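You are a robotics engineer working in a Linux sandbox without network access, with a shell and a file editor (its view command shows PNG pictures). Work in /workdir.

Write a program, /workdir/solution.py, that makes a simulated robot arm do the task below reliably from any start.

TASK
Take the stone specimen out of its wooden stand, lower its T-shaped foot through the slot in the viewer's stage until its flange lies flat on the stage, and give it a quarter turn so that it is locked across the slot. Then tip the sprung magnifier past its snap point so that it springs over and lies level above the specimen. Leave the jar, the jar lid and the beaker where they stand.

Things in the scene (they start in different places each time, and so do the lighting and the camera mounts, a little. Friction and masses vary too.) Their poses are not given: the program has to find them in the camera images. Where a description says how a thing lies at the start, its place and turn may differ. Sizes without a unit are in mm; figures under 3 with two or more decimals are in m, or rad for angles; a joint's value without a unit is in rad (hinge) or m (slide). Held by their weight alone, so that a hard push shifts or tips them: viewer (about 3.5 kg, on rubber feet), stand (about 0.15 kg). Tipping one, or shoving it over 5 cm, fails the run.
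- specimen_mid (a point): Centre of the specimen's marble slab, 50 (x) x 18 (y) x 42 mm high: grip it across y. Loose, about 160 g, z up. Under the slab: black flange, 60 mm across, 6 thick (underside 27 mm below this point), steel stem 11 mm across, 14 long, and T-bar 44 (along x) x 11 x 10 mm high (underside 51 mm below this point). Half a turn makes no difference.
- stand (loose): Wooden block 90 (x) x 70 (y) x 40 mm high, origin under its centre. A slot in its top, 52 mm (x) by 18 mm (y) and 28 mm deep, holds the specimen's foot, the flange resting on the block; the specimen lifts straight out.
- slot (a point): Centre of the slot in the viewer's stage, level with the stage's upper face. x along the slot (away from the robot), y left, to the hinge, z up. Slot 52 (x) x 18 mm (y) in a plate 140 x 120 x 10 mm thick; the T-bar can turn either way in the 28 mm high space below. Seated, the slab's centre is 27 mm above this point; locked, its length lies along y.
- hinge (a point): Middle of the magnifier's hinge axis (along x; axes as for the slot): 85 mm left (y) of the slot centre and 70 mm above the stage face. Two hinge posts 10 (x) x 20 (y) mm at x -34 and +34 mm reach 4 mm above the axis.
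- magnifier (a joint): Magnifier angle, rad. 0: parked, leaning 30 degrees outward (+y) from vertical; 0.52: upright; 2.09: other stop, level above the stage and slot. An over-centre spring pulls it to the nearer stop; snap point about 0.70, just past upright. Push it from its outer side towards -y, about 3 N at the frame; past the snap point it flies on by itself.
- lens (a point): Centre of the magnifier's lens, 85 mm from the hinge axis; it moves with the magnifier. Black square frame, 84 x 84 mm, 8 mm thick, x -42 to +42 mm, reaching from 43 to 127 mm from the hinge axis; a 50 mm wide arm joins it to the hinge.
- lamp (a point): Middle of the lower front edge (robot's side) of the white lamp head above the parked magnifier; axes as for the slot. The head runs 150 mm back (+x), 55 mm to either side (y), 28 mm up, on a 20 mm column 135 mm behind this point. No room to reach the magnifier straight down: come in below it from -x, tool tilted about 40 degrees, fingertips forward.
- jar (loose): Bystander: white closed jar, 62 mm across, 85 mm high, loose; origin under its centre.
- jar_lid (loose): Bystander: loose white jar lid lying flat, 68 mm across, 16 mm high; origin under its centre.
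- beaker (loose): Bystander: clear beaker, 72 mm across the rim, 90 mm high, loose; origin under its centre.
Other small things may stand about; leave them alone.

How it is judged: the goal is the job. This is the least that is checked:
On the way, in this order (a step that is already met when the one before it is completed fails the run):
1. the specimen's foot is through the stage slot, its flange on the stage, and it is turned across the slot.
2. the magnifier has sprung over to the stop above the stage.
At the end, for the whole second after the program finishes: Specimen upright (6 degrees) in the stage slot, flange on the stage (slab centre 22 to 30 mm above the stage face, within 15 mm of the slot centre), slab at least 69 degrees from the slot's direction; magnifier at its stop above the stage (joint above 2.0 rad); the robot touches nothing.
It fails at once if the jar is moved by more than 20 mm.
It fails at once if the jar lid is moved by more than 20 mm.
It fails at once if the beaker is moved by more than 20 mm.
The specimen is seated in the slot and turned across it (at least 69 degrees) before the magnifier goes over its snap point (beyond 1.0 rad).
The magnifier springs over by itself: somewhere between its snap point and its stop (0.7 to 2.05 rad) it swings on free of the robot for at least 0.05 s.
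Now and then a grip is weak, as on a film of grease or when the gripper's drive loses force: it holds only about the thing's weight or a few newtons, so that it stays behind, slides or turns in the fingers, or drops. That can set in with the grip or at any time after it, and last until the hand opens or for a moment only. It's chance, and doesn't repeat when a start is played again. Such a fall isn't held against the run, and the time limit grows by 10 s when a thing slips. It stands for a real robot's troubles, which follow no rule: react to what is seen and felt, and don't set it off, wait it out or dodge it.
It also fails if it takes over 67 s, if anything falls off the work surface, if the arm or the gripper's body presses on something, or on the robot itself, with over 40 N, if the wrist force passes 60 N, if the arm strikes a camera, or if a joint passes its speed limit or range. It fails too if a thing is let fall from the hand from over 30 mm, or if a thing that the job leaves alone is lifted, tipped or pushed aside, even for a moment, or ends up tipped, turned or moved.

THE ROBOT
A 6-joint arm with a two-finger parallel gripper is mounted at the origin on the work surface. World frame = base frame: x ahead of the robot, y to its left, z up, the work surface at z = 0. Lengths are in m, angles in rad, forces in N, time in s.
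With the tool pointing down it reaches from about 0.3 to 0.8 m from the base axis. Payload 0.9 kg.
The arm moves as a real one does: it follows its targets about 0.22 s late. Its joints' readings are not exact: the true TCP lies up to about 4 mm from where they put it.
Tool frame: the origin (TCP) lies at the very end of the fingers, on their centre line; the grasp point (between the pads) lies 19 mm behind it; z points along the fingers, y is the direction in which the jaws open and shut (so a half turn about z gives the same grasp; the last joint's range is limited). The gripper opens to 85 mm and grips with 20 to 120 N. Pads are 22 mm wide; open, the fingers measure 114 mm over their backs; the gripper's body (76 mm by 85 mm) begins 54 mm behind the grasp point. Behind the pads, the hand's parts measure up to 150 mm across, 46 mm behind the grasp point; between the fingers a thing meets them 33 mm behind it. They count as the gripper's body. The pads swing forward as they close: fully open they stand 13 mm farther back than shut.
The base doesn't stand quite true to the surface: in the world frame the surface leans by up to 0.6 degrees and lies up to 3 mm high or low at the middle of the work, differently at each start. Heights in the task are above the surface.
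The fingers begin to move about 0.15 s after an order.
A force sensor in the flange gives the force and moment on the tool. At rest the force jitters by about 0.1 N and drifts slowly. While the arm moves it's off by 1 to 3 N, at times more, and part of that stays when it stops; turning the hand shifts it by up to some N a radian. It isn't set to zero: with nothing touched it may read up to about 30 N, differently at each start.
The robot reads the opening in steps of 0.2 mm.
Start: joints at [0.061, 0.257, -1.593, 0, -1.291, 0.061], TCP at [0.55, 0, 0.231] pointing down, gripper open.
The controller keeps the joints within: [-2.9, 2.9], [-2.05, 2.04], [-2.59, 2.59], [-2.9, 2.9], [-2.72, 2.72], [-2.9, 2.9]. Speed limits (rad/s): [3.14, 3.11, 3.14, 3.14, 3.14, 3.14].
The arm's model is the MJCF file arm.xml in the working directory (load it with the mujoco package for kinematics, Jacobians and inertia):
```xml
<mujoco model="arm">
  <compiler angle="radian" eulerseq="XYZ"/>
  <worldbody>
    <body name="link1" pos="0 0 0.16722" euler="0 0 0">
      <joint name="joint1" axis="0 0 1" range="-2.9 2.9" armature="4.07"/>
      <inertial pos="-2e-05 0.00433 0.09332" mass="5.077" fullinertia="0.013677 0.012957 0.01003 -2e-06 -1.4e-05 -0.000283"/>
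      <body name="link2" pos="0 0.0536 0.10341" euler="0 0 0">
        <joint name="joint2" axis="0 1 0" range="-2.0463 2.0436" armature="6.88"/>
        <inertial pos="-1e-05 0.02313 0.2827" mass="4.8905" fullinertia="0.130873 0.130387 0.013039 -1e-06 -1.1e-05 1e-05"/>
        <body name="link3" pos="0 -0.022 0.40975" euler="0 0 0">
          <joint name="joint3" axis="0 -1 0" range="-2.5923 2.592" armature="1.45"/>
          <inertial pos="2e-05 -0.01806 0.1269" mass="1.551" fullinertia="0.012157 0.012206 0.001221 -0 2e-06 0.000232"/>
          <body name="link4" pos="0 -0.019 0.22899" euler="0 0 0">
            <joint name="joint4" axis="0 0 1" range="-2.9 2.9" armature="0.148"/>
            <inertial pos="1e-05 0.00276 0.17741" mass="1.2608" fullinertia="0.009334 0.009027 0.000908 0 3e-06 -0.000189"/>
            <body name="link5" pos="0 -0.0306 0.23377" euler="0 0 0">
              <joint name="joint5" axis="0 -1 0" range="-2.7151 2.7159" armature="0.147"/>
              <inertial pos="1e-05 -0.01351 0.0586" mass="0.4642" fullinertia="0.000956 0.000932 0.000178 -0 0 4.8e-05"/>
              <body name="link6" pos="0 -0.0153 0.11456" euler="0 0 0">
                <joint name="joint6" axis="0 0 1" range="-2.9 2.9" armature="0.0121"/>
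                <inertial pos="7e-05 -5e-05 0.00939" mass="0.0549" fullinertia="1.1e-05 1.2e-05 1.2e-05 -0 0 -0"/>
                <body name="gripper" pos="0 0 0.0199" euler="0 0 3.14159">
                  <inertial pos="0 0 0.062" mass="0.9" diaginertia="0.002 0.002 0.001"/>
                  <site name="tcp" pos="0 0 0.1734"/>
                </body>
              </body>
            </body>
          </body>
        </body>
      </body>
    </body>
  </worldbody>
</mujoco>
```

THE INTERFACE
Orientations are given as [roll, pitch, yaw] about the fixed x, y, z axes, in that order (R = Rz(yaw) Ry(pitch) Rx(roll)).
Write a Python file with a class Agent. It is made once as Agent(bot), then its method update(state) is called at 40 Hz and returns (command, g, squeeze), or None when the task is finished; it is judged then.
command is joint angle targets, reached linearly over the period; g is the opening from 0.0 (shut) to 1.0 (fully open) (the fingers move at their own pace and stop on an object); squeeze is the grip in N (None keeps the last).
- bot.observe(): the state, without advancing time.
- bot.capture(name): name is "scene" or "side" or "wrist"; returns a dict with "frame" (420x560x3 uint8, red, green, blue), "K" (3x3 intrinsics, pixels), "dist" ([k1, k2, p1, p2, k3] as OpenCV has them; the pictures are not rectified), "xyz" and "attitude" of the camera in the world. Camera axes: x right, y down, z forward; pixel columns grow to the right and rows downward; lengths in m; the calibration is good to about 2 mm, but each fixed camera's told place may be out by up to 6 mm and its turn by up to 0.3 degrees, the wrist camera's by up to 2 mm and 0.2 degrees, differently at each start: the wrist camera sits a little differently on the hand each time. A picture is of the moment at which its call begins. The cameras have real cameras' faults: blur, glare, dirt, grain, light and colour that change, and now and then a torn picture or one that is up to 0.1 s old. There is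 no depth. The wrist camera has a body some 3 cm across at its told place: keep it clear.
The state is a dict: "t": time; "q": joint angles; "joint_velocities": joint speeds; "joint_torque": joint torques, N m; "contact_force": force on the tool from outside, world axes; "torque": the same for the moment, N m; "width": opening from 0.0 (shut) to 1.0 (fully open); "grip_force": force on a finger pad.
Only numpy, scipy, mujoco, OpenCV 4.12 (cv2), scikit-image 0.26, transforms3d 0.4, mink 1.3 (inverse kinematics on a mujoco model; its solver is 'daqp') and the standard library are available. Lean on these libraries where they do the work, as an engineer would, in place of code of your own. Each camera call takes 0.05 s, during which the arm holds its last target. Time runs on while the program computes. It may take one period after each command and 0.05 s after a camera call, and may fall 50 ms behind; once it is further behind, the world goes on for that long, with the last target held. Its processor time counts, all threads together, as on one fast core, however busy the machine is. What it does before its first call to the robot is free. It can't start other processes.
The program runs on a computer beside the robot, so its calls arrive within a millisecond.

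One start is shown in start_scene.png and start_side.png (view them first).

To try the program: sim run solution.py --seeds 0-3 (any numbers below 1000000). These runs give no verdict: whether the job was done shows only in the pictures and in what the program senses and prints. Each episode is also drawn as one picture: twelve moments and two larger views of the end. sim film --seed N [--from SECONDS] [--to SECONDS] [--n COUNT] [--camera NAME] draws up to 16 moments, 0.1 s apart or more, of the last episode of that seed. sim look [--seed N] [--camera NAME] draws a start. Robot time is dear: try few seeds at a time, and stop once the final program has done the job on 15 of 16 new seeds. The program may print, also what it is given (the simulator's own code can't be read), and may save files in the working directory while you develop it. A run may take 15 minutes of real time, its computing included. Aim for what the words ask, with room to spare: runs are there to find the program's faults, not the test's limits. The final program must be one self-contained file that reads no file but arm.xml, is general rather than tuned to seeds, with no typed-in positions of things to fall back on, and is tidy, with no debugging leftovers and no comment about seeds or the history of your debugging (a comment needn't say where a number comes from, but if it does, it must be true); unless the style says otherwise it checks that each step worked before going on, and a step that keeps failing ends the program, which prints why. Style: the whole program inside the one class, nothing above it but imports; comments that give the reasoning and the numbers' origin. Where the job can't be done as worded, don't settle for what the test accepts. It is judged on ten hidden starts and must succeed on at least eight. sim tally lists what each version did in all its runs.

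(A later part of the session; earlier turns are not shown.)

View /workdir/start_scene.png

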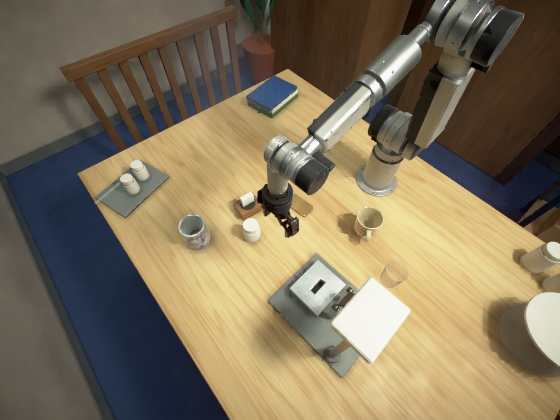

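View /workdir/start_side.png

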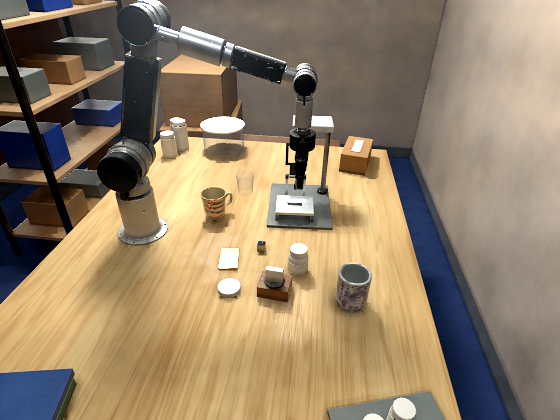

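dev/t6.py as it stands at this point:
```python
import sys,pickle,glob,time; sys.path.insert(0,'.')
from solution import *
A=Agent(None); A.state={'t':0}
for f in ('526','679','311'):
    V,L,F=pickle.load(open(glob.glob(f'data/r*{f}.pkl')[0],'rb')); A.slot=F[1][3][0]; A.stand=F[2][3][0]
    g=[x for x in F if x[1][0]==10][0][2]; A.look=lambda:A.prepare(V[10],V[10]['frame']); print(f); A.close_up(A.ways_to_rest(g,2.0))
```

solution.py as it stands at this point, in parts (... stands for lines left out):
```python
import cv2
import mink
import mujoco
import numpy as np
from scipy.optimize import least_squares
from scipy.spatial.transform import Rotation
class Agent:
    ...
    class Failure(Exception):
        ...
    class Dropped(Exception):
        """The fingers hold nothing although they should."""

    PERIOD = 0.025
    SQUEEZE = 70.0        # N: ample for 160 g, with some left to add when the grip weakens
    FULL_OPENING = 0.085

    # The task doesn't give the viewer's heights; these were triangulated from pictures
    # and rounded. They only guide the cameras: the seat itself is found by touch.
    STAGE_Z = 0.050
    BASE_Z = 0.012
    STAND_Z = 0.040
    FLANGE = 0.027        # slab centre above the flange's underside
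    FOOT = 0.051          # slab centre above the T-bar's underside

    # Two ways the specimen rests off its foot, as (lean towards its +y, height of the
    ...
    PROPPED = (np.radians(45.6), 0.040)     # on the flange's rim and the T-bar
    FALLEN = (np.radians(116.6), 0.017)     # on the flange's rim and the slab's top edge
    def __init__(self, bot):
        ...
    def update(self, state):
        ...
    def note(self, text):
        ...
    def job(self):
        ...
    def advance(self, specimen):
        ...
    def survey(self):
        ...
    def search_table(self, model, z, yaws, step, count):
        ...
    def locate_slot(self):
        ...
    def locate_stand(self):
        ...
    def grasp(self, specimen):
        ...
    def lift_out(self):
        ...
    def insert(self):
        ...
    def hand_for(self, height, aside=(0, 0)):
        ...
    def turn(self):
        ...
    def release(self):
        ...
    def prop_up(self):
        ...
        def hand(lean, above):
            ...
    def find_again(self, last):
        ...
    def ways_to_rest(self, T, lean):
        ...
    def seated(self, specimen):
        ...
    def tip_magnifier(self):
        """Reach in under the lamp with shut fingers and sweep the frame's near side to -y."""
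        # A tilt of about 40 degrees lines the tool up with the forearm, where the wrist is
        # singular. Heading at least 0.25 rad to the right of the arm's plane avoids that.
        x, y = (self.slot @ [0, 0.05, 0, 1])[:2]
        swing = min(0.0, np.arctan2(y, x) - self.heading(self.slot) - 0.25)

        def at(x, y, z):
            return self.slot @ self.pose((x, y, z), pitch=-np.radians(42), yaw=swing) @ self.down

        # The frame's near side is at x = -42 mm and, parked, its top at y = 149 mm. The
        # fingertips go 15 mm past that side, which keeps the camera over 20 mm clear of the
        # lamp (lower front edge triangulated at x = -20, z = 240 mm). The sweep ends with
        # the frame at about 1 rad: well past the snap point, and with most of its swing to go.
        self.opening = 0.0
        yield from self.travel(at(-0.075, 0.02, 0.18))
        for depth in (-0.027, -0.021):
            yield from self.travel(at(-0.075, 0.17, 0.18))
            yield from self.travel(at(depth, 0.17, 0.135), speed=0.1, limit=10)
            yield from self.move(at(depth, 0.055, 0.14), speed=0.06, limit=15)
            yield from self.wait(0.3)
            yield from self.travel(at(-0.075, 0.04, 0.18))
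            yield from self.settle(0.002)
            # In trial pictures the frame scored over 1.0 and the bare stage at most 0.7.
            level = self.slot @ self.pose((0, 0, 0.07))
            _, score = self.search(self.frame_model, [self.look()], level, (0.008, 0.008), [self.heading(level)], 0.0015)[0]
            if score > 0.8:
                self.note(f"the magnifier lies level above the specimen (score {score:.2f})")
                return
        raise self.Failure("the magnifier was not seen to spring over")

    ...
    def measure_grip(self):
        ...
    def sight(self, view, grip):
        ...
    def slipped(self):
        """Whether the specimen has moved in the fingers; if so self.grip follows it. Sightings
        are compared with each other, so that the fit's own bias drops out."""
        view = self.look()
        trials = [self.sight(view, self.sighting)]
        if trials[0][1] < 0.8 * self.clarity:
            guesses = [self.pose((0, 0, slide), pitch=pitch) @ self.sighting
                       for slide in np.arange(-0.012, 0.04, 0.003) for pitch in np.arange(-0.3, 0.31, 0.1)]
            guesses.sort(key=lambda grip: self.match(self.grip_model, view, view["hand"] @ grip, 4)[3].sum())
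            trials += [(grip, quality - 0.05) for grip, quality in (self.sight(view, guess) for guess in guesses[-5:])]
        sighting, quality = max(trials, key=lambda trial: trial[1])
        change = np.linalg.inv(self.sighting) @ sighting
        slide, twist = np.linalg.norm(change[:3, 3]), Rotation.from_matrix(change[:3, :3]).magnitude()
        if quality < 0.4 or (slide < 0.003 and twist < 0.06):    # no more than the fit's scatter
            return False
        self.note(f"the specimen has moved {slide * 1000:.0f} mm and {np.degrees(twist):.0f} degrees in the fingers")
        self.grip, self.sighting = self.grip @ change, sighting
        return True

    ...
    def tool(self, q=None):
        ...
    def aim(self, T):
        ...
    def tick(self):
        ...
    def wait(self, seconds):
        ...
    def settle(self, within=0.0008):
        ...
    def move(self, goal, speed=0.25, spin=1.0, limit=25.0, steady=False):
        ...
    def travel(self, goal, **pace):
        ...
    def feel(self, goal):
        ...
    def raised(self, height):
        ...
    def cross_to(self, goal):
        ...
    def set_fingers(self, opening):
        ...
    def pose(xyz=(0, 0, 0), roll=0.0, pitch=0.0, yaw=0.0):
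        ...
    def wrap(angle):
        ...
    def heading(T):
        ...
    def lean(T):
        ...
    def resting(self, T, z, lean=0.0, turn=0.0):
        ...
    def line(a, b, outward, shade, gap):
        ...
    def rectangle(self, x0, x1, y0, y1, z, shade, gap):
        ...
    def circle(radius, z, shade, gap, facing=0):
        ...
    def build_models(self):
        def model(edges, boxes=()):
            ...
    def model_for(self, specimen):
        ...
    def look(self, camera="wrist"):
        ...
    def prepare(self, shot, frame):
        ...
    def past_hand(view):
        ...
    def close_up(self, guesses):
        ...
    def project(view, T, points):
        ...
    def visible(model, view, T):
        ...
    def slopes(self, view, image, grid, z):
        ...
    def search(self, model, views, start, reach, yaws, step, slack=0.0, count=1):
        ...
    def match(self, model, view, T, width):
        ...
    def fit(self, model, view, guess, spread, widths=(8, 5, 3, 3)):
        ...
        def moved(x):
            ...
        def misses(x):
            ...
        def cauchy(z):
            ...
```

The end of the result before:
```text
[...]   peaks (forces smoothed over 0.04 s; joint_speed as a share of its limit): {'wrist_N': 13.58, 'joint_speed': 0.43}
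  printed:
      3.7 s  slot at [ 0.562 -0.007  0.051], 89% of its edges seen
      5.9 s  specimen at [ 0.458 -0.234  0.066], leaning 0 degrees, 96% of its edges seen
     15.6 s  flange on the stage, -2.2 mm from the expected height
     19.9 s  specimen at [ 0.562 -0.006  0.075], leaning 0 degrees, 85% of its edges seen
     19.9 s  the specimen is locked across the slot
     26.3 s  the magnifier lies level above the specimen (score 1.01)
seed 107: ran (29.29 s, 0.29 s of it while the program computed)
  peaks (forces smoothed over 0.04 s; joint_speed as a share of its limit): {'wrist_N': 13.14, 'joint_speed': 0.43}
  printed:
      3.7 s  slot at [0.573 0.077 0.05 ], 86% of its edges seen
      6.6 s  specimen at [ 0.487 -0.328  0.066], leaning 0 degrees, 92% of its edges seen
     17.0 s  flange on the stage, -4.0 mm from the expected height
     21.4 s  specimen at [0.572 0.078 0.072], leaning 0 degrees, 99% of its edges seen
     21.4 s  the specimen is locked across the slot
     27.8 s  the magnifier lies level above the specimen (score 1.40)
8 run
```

```bash
cd /workdir; cat > dev/ends.py <<'E'
import sys,glob,cv2,numpy as np,os
I=[]
for s in range(int(sys.argv[1]),int(sys.argv[2])+1):
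    f=max(glob.glob(f'pics/film_*_{s}.png'),key=os.path.getmtime); im=cv2.imread(f)[675:]
    a=np.hstack([im[90:420,100:480],im[90:420,790:1060]]); cv2.putText(a,str(s),(5,22),0,.8,(0,0,255),2); I.append(a)
while len(I)%3: I.append(I[0]*0)
cv2.imwrite('m1.png',np.vstack([np.hstack(I[i:i+3]) for i in range(0,len(I),3)]))
E
python dev/ends.py 100 107; python - <<'E'
import sys,pickle,glob; sys.path.insert(0,'.')
from solution import *
A=Agent(None)
V,L,F=pickle.load(open(glob.glob('data/r*953.pkl')[0],'rb')); lv=F[1][3][0]@A.pose((0,0,.07))
print([A.search(A.frame_model,[A.prepare(V[i],V[i]['frame'])],lv,(.008,.008),[A.heading(lv)],.0015)[0][1] for i in (12,13)])
E
sim film --seed 102 --from 24.6 --to 26.1 --n 16 --camera wrist
```

View /workdir/m1.png

```text
[np.float32(0.5789281), np.float32(1.0638704)]
picture: /workdir/pics/part_0_102.png
```

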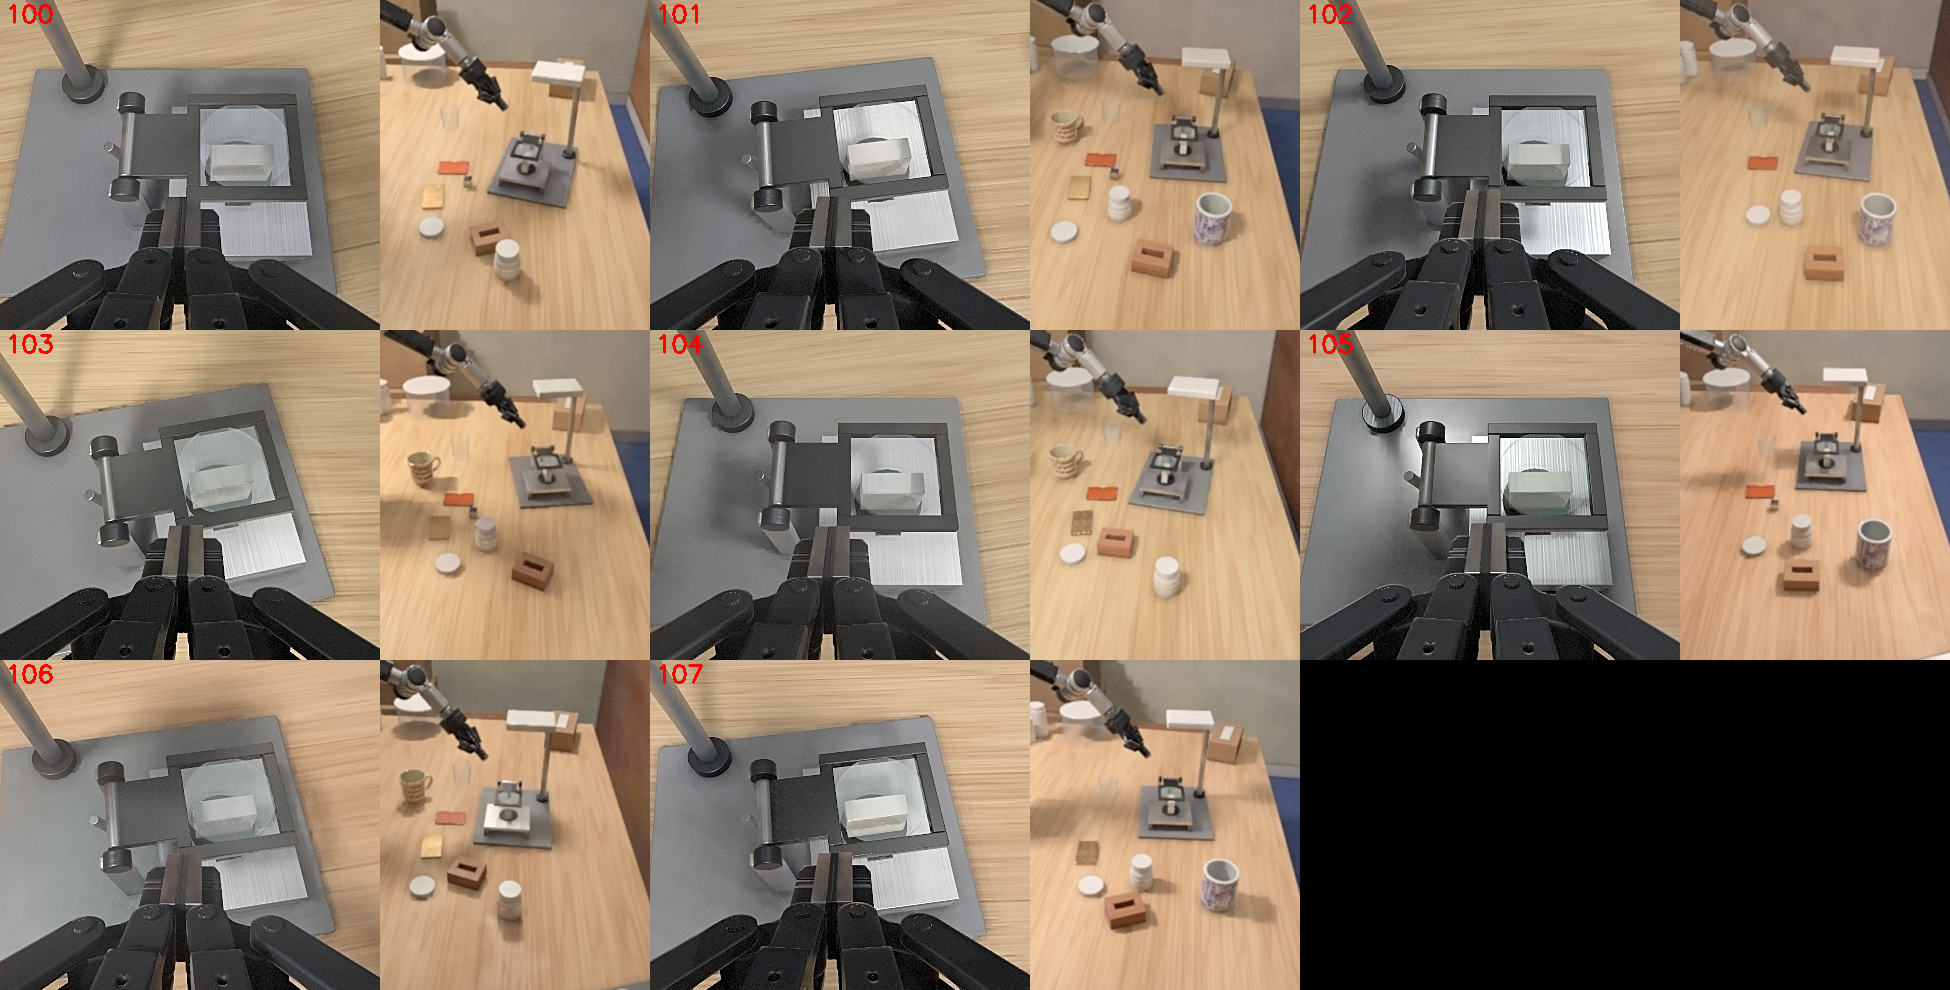

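View /workdir/pics/part_0_102.png

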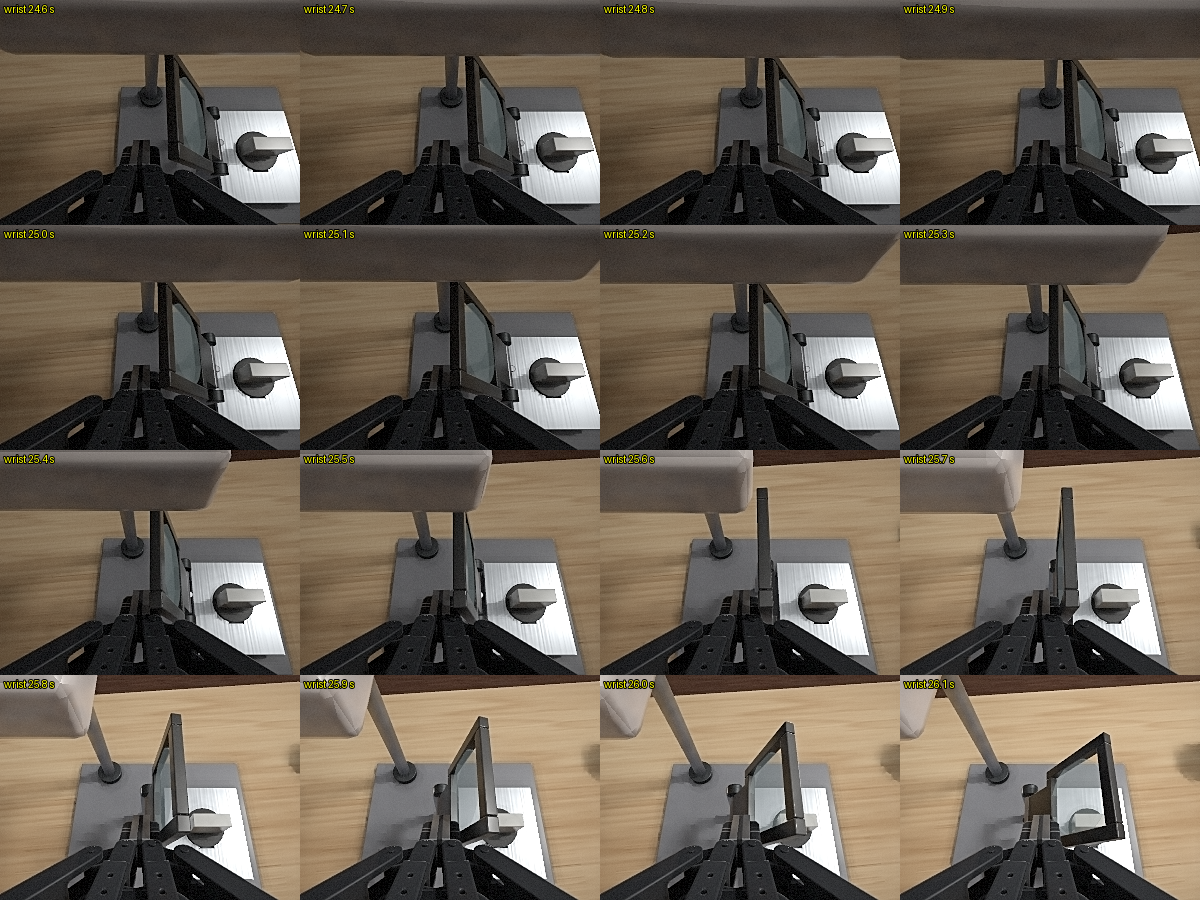

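```bash
cd /workdir; python - <<'E'
s=open('solution.py').read()
i=s.index("            # In trial pictures the frame scored"); j=s.index("                return\n",i)
s=s[:i]+'''            # The stage's own edges earn some score with no frame above them, so the frame
            # must also match better there than where it was parked.
            view = self.look()
            level, parked = (self.search(self.frame_model, [view], T, (0.008, 0.008), [self.heading(T)], 0.0015)[0][1]
                             for T in (self.slot @ self.pose((0, 0, 0.07)),
                                       self.slot @ self.pose((0, 0.1275, 0.1436), roll=-np.pi / 3, yaw=np.pi)))
            if level > max(0.6, parked):
                self.note(f"the magnifier lies level above the specimen (scores: level {level:.2f}, parked {parked:.2f})")
'''+s[j:]
open('solution.py','w').write(s)
E
python - <<'E'
import sys,pickle,glob; sys.path.insert(0,'.')
from solution import *
A=Agent(None)
for f,ii in [('953',(12,13))]+[(k,(-1,)) for k in ('353','_47','844','911','437','532','679','311')]:
    V,L,F=pickle.load(open(glob.glob(f'data/r*{f}.pkl')[0],'rb')); S=F[1][3][0]
    for i in ii: print(f,[round(float(A.search(A.frame_model,[A.prepare(V[i],V[i]['frame'])],T,(.008,.008),[A.heading(T)],.0015)[0][1]),2) for T in (S@A.pose((0,0,.07)),S@A.pose((0, 0.1275, 0.1436), roll=-np.pi / 3, yaw=np.pi))])
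E
sed -n 60,330p solution.py
```

```text
953 [0.58, 1.43]
953 [1.06, 0.1]
353 [1.31, 0.02]
_47 [1.12, 0.08]
844 [1.3, 0.01]
911 [1.17, 0.04]
437 [1.01, -0.03]
532 [1.36, -0.01]
679 [1.22, 0.04]
311 [1.4, 0.01]
        except StopIteration:
            return None
        except self.Failure as why:
            self.note(f"giving up: {why}")
            return None
        return self.q, self.opening, 120.0 if self.weak else self.SQUEEZE

    def note(self, text):
        print(f"{self.state['t']:5.1f} s  {text}")

    # ------------------------------------------------------------------ the job

    def job(self):
        self.q = np.array(self.state["q"])
        self.target = self.tool()
        yield from self.survey()
        yield from self.locate_slot()
        specimen = yield from self.locate_stand()
        # Each round takes the specimen as far as one grip will, lets go of it where it is
        # supported, and looks at the result. One round is enough unless the grip slips.
        for _ in range(7):
            try:
                yield from self.advance(specimen)
            except self.Dropped:
                self.note("the specimen is not in the fingers")
            last = self.tool() @ self.grip
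            yield from self.release()
            specimen = yield from self.find_again(last)
            # Across the slot means within 8 degrees of square.
            if self.seated(specimen) and abs(specimen[:3, 0] @ self.slot[:3, 0]) < np.sin(np.radians(8)):
                self.note("the specimen is locked across the slot")
                break
        else:
            raise self.Failure("the specimen could not be locked in the slot")
        yield from self.tip_magnifier()

    def advance(self, specimen):
        lean = self.lean(specimen)
        yield from self.grasp(specimen)
        if lean > np.pi / 2:
            yield from self.prop_up()
            return
        self.measure_grip()
        if self.seated(specimen):
            yield from self.turn()
        elif (yield from self.lift_out()):
            firm = yield from self.insert()
            # A slipped or slanting grip is renewed before the turn.
            if firm and lean < 0.4:
                yield from self.turn()

    def survey(self):
        """Raise the hand out of the fixed cameras' way, its own camera looking straight down."""
        yield from self.travel(self.pose((0.45, 0, 0.46), pitch=-0.32) @ self.down)
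        yield from self.settle(0.003)
        self.overview = [self.look(camera) for camera in ("scene", "side", "wrist")]

    def search_table(self, model, z, yaws, step, count):
        """Search the arm's reach ahead of it. The fixed cameras may be placed 6 mm out."""
        return self.search(model, self.overview, self.pose((0.55, 0, z)), (0.28, 0.55), yaws, step, 0.006, count)

    def locate_slot(self):
        """Measure the slot from straight above it, in nearly the pose that will insert the
        foot, so that the arm's own errors are the same both times and cancel."""
        spread = (0.01, 0.01, 0.002, 0.003, 0.003, 0.1)
        for guess, _ in self.search_table(self.viewer_model, self.STAGE_Z, np.radians(np.arange(-60, 61, 4)), 0.005, 2):
            guess, quality = self.fit(self.stage_model, self.overview[-1], guess, spread)
            if quality < 0.4:
                continue
            yield from self.cross_to(guess @ self.pose((0, 0, 0.13)) @ self.down)
            for _ in range(2):
                self.slot, quality = self.fit(self.stage_model, self.look(), self.resting(guess, self.STAGE_Z), spread, (12, 8, 4, 3))
                if quality > 0.5:
                    self.note(f"slot at {self.slot[:3, 3].round(3)}, {quality:.0%} of its edges seen")
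                    return
        raise self.Failure("the viewer's slot was not found")

    def locate_stand(self):
        """Return the pose of the specimen in its stand."""
        yaws = np.radians(np.arange(-90, 90, 10))
        for guess, _ in self.search_table(self.stand_model, self.STAND_Z + self.FLANGE, yaws, 0.003, 3):
            yield from self.cross_to(guess @ self.pose((0, 0, 0.08)) @ self.down)
            for _ in range(2):
                specimen = self.close_up([guess])
                if specimen is not None:
                    self.stand = specimen
                    return specimen
        raise self.Failure("the specimen was not found")

    def grasp(self, specimen):
        """Grip from above with the fingertips 12 mm past the slab's centre, which leaves 9 mm
        to the flange. A leaning specimen is taken by its ends, the only upright faces it has,
        and less deeply, as the table may be just 17 mm below."""
        azimuth = np.arctan2(specimen[1, 3], specimen[0, 3])
        self.by_ends = self.lean(specimen) > 0.4
        if self.by_ends:
            # The camera goes on the side the slab leans to. Where that is beyond the last
            # joint's range the hand stops short, and closing turns the specimen the rest.
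            twist = self.wrap(self.heading(specimen) + np.pi / 2 - azimuth)
            specimen = self.resting(specimen, specimen[2, 3], self.lean(specimen), np.clip(twist, -2.75, 2.75) - twist)
            hand = self.resting(specimen, specimen[2, 3], turn=np.pi / 2) @ self.pose((0.003, 0, -0.009)) @ self.down
            width = 0.050
        else:
            # Of the two equal grips take the one that twists the wrist least or, in the
            # slot, the one that keeps the camera away from the magnifier.
            wanted = self.heading(self.slot) - np.pi / 4 if self.seated(specimen) else azimuth
            if np.cos(self.heading(specimen) - wanted) < 0:
                specimen = specimen @ self.pose(yaw=np.pi)
            hand = specimen @ self.pose((0, 0, -0.012)) @ self.down
            width = 0.018
        self.grip = np.linalg.inv(hand) @ specimen
        self.opening = (width + 0.027) / self.FULL_OPENING    # no wider: the jar may stand close by
        above = self.pose((0, 0, 0.045)) @ hand
        if np.trace(above[:3, :3].T @ self.target[:3, :3]) < 2.5:    # a large turn is made up high
            yield from self.cross_to(above)
        yield from self.travel(above)
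        if not (yield from self.move(hand, speed=0.06, limit=10)):
            self.note("the fingers touched something on the way down")
            yield from self.travel(self.raised(0.002))
            self.grip = np.linalg.inv(self.target) @ specimen
            if self.target[2, 3] > hand[2, 3] + 0.008:
                raise self.Dropped
        yield from self.settle()
        yield from self.set_fingers(0.0)
        self.width = self.state["width"] * self.FULL_OPENING
        if abs(self.width - width) > 0.005:
            raise self.Dropped
        self.holding = True

    def lift_out(self):
        """Lift by 15 mm, with the foot still in the stand, and see whether the specimen comes
        along. If the grip is poor, set it back and return False."""
        rest = self.target @ self.grip
        yield from self.travel(self.raised(0.015), speed=0.05)
        yield from self.settle(0.002)
        if not self.slipped() and not self.weak:
            return True
        drop = np.clip((self.target @ self.grip)[2, 3] - rest[2, 3], 0.0, 0.015)
        yield from self.feel(self.raised(-drop))
        return False

    def insert(self):
        """Lower the foot through the slot until the flange lies on the stage. Return whether
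        the grip stayed firm."""
        # The foot hangs 24 mm below the flange and has about 4 mm of play each way in the
        # slot. After a miss, or with the hand slanting, the slot is measured anew by the
        # stage's rim, since the flange hides it. Further tries go 3 mm to each side.
        yield from self.cross_to(self.hand_for(0.036))
        firm = True
        for attempt, aside in enumerate([(0, 0), (0, 0), (0.003, 0), (-0.003, 0), (0, 0.003), (0, -0.003)]):
            firm &= not self.slipped()
            if attempt == 1 or (attempt == 0 and self.by_ends):
                slot, quality = self.fit(self.rim_model, self.past_hand(self.look()), self.slot,
                                         (0.005, 0.005, 0.001, 0.001, 0.001, 0.01), (14, 8, 4, 3))
                if quality > 0.5:
                    self.slot = slot
            yield from self.travel(self.hand_for(0.031, aside))
            yield from self.settle()
            touched = yield from self.feel(self.hand_for(-0.009, aside))
            # A weak grip gives way before the touch is felt, so the height is taken from
            # where the camera sees the specimen in the hand.
            firm &= not self.slipped() and touched and not self.weak
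            height = (np.linalg.inv(self.slot) @ self.tool() @ self.grip)[2, 3] - self.FLANGE
            if height < 0.010:
                self.note(f"flange on the stage, {height * 1000:+.1f} mm from the expected height")
                if firm:
                    self.slot = self.slot @ self.pose((0, 0, height))
                return firm
            self.note(f"the foot stopped {height * 1000:.0f} mm short")
            yield from self.travel(self.hand_for(0.036, aside))
            yield from self.settle()
        raise self.Failure("the foot does not go through the slot")

    def hand_for(self, height, aside=(0, 0)):
        """The tool pose that holds the flange at this height over the slot."""
        return self.slot @ self.pose((*aside, self.FLANGE + height)) @ np.linalg.inv(self.grip)

    def turn(self):
        """Turn the specimen square to the slot: clockwise, so that the camera swings away
        from the magnifier. Easing off by 1 mm keeps the flange in light contact."""
        yield from self.travel(self.raised(0.001))
        now = self.target @ self.grip
        angle = self.wrap(self.heading(self.slot) - np.pi / 2 - self.heading(now))
        if not (yield from self.move(now @ self.pose(yaw=angle) @ np.linalg.inv(self.grip), spin=0.8, limit=30)):
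            self.note("the turn met resistance")
        yield from self.settle(0.002)

    def release(self):
        self.holding = self.weak = False
        yield from self.set_fingers(0.9 if self.by_ends else 0.55)
        yield from self.travel(self.raised(0.09))
        yield from self.settle(0.0015)

    def prop_up(self):
        """Righting a fallen specimen takes 117 degrees, more than the hand can tilt. Do the
        first 71 and leave it propped on the stage beside the slot, for a second grip. Both
        times the hand leans to the viewer's -y, where nothing of the viewer is in the way."""
        lean, height = self.PROPPED
        spot = self.slot @ self.pose((-0.036, -0.014, height))

        def hand(lean, above):
            return spot @ self.pose((0, 0, above), roll=-lean) @ np.linalg.inv(self.grip)

        yield from self.cross_to(hand(self.lean(self.target @ self.grip), 0.09))
        yield from self.travel(hand(lean, 0.06))
        yield from self.travel(hand(lean, 0.012), speed=0.1)
        yield from self.settle(0.002)
        yield from self.feel(hand(lean, -0.010))

    def find_again(self, last):
        """Return the specimen's pose after the hand has left it, or lost it, at pose `last`."""
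        if self.by_ends:    # the hand is tilted: point it down, turned as for the next grip
            yaw = self.heading(self.slot) + np.pi / 2 * (self.lean(last) > 0.4)
            yield from self.cross_to(self.pose((last[0, 3], last[1, 3], 0.18), yaw=yaw) @ self.down)
        for _ in range(2):
            specimen = self.close_up(self.ways_to_rest(last, self.lean(last)))
            if specimen is not None:
                return specimen

        self.note("looking for the fallen specimen")
        self.opening = 1.0
        yield from self.cross_to(self.pose((last[0, 3], last[1, 3], 0.27), yaw=self.heading(self.slot)) @ self.down)
        view, candidates = self.past_hand(self.look()), []
        for surface in (0.0, self.STAGE_Z):
            for lean, height in ((0.0, self.FOOT), self.FALLEN):
                start = self.resting(last, surface + height, lean)
                model = self.model_for(start)
                for T, _ in self.search(model, [view], start, (0.2, 0.2), np.radians(np.arange(0, 360, 10)), 0.003, count=3):
                    # Past the slot the hinge and the lamp leave no room for the hand or, with
                    # the hand turned for a fallen specimen, for its camera.
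                    if (np.linalg.inv(self.slot) @ T)[1, 3] < (-0.008 if lean else 0.03):
                        candidates.append((*self.fit(model, view, T, (0.005, 0.005, 0.005, 0.01, 0.01, 0.1), (4, 3)), lean))
        for guess, _, lean in sorted(candidates, key=lambda candidate: -candidate[1])[:3]:
            # 60 mm back from it, which brings the camera nearly overhead.
            yield from self.cross_to(self.pose((guess[0, 3] - 0.06, guess[1, 3], max(0.14, guess[2, 3] + 0.09))) @ self.down)
            specimen = self.close_up(self.ways_to_rest(guess, lean))
            if specimen is not None:
                return specimen
        raise self.Failure("the specimen has fallen out of sight, or lies where or how the hand can't take it")

    def ways_to_rest(self, T, lean):
        """The poses in which a specimen at about this place and lean can be at rest."""
        x, y, _ = (np.linalg.inv(self.slot) @ T)[:3, 3]
        from_stand = np.linalg.norm((T - self.stand)[:2, 3])
        if abs(x) < 0.07 and abs(y) < 0.06:
            surface = self.slot[2, 3]
        elif -0.1 < x < 0.14 and -0.089 < y < 0.217:
            surface = self.BASE_Z
        else:
            surface = self.STAND_Z if from_stand < 0.035 else 0.0
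        if lean > np.pi / 2:
            lean, height = self.FALLEN
            # With its slab on the 12 mm base plate and its rim beside it, it leans 15 degrees less.
            return [self.resting(T, surface + height, lean), self.resting(T, height + self.BASE_Z / 2, lean - 0.26)]
        if lean > 0.4:
            lean, height = self.PROPPED
            return [self.resting(T, surface + height, lean)]
        in_a_slot = min(np.hypot(x, y), from_stand) < 0.03
        return [self.resting(T, surface + height) for height in [self.FOOT] + [self.FLANGE] * bool(in_a_slot)]

    def seated(self, specimen):
        x, y, z = (np.linalg.inv(self.slot) @ specimen)[:3, 3]
        return np.hypot(x, y) < 0.012 and abs(z - self.FLANGE) < 0.010 and self.lean(specimen) < 0.1

    def tip_magnifier(self):
        """Reach in under the lamp with shut fingers and sweep the frame's near side to -y."""
        # A tilt of about 40 degrees lines the tool up with the forearm, where the wrist is
        # singular. Heading at least 0.25 rad to the right of the arm's plane avoids that.
        x, y = (self.slot @ [0, 0.05, 0, 1])[:2]
        swing = min(0.0, np.arctan2(y, x) - self.heading(self.slot) - 0.25)
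```

```bash
cd /workdir; python - <<'E'
s=open('solution.py').read()
def rep(a,b):
    global s
    assert s.count(a)==1,a
    s=s.replace(a,b)
rep('''        # The foot hangs 24 mm below the flange and has about 4 mm of play each way in the
        # slot. After a miss, or with the hand slanting, the slot is measured anew by the
        # stage's rim, since the flange hides it. Further tries go 3 mm to each side.
        yield from self.cross_to(self.hand_for(0.036))
        firm = True
''','''        # The foot hangs 24 mm below the flange, and may have slid up to 33 mm further on the way.
        yield from self.cross_to(self.hand_for(0.060))
        firm = True
        # It has about 4 mm of play each way in the slot. After a miss, or with the hand
        # slanting, the slot is measured anew by the stage's rim, since the flange hides it.
        # Further tries go 3 mm to each side.
''')
i=s.index("        if trials[0][1] < 0.8 * self.clarity:"); j=s.index("        change = np.linalg.inv(self.sighting) @ sighting")
s=s[:i]+'''        if trials[0][1] < 0.8 * self.clarity:
            # It may be out of the fit's range: start again from the best slide at each turn.
            # It hangs below the pads, so gravity keeps it straight and a turn needs more proof.
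            for pitch in (-0.3, -0.15, 0.0, 0.15, 0.3):
                guesses = [self.pose((0, 0, slide), pitch=pitch) @ self.sighting for slide in np.arange(-0.012, 0.04, 0.003)]
                guess = max(guesses, key=lambda grip: self.match(self.grip_model, view, view["hand"] @ grip, 4)[3].sum())
                grip, quality = self.sight(view, guess)
                trials.append((grip, quality - 0.05 - 0.5 * abs(pitch)))
        sighting, quality = max(trials, key=lambda trial: trial[1])
'''+s[j:]
rep('''    # The task doesn't give the viewer's heights; these were triangulated from pictures
    # and rounded. They only guide the cameras: the seat itself is found by touch.
''','''    # The task doesn't give the viewer's two heights; they are estimates from triangulated
    # pictures and from where the flange touches down. The seat itself is found by touch.
''')
rep("keeps the camera over 20 mm clear of the","keeps the camera some 20 mm clear of the")
rep('''            # must also match better there than where it was parked.
''','''            # must also match better there than parked (85 mm from the hinge, 30 degrees out).
''')
rep('''                self.note(f"the magnifier lies level above the specimen (scores: level {level:.2f}, parked {parked:.2f})")''','''                self.note(f"the magnifier lies level (edge scores: level {level:.2f}, parked {parked:.2f})")''')
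open('solution.py','w').write(s)
E
cat > dev/t7.py <<'E'
import sys,pickle,glob,time; sys.path.insert(0,'.')
from solution import *
A=Agent(None); A.state={'t':0}; A.by_ends=False
for f,i0,ii in [('953',5,(6,7,8)),('353',5,(6,)),('911',5,(6,7,8)),('437',5,(6,7,8)),('707',5,(6,7,8))]:
    V,L,F=pickle.load(open(glob.glob(f'data/r*{f}.pkl')[0],'rb')); vw=lambda i:dict(A.prepare(V[i],V[i]['frame']),hand=V[i]['hand'])
    A.grip=np.linalg.inv(V[i0]['hand'])@[x for x in F if x[1][0]==4][0][3][0]; A.look=lambda:vw(i0); A.measure_grip()
    for i in ii: A.look=lambda:vw(i); t=time.time(); print(f,i,A.slipped(),round(time.time()-t,2),(V[i]['hand']@A.grip)[2,3].round(4))
E
python dev/t7.py; awk 'length>130' solution.py | wc -l
```

```text
953 6 False 0.02 0.0749
953 7 False 0.02 0.1124
  0.0 s  the specimen has moved 23 mm and 0 degrees in the fingers
953 8 True 0.19 0.0743
  0.0 s  the specimen has moved 13 mm and 0 degrees in the fingers
353 6 True 0.18 0.0655
911 6 False 0.02 0.0765
911 7 False 0.17 0.1143
  0.0 s  the specimen has moved 3 mm and 0 degrees in the fingers
911 8 True 0.18 0.0739
437 6 False 0.02 0.0775
437 7 False 0.02 0.1144
437 8 False 0.02 0.0764
707 6 False 0.02 0.0994
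707 7 False 0.02 0.117
707 8 False 0.02 0.0792
2
```

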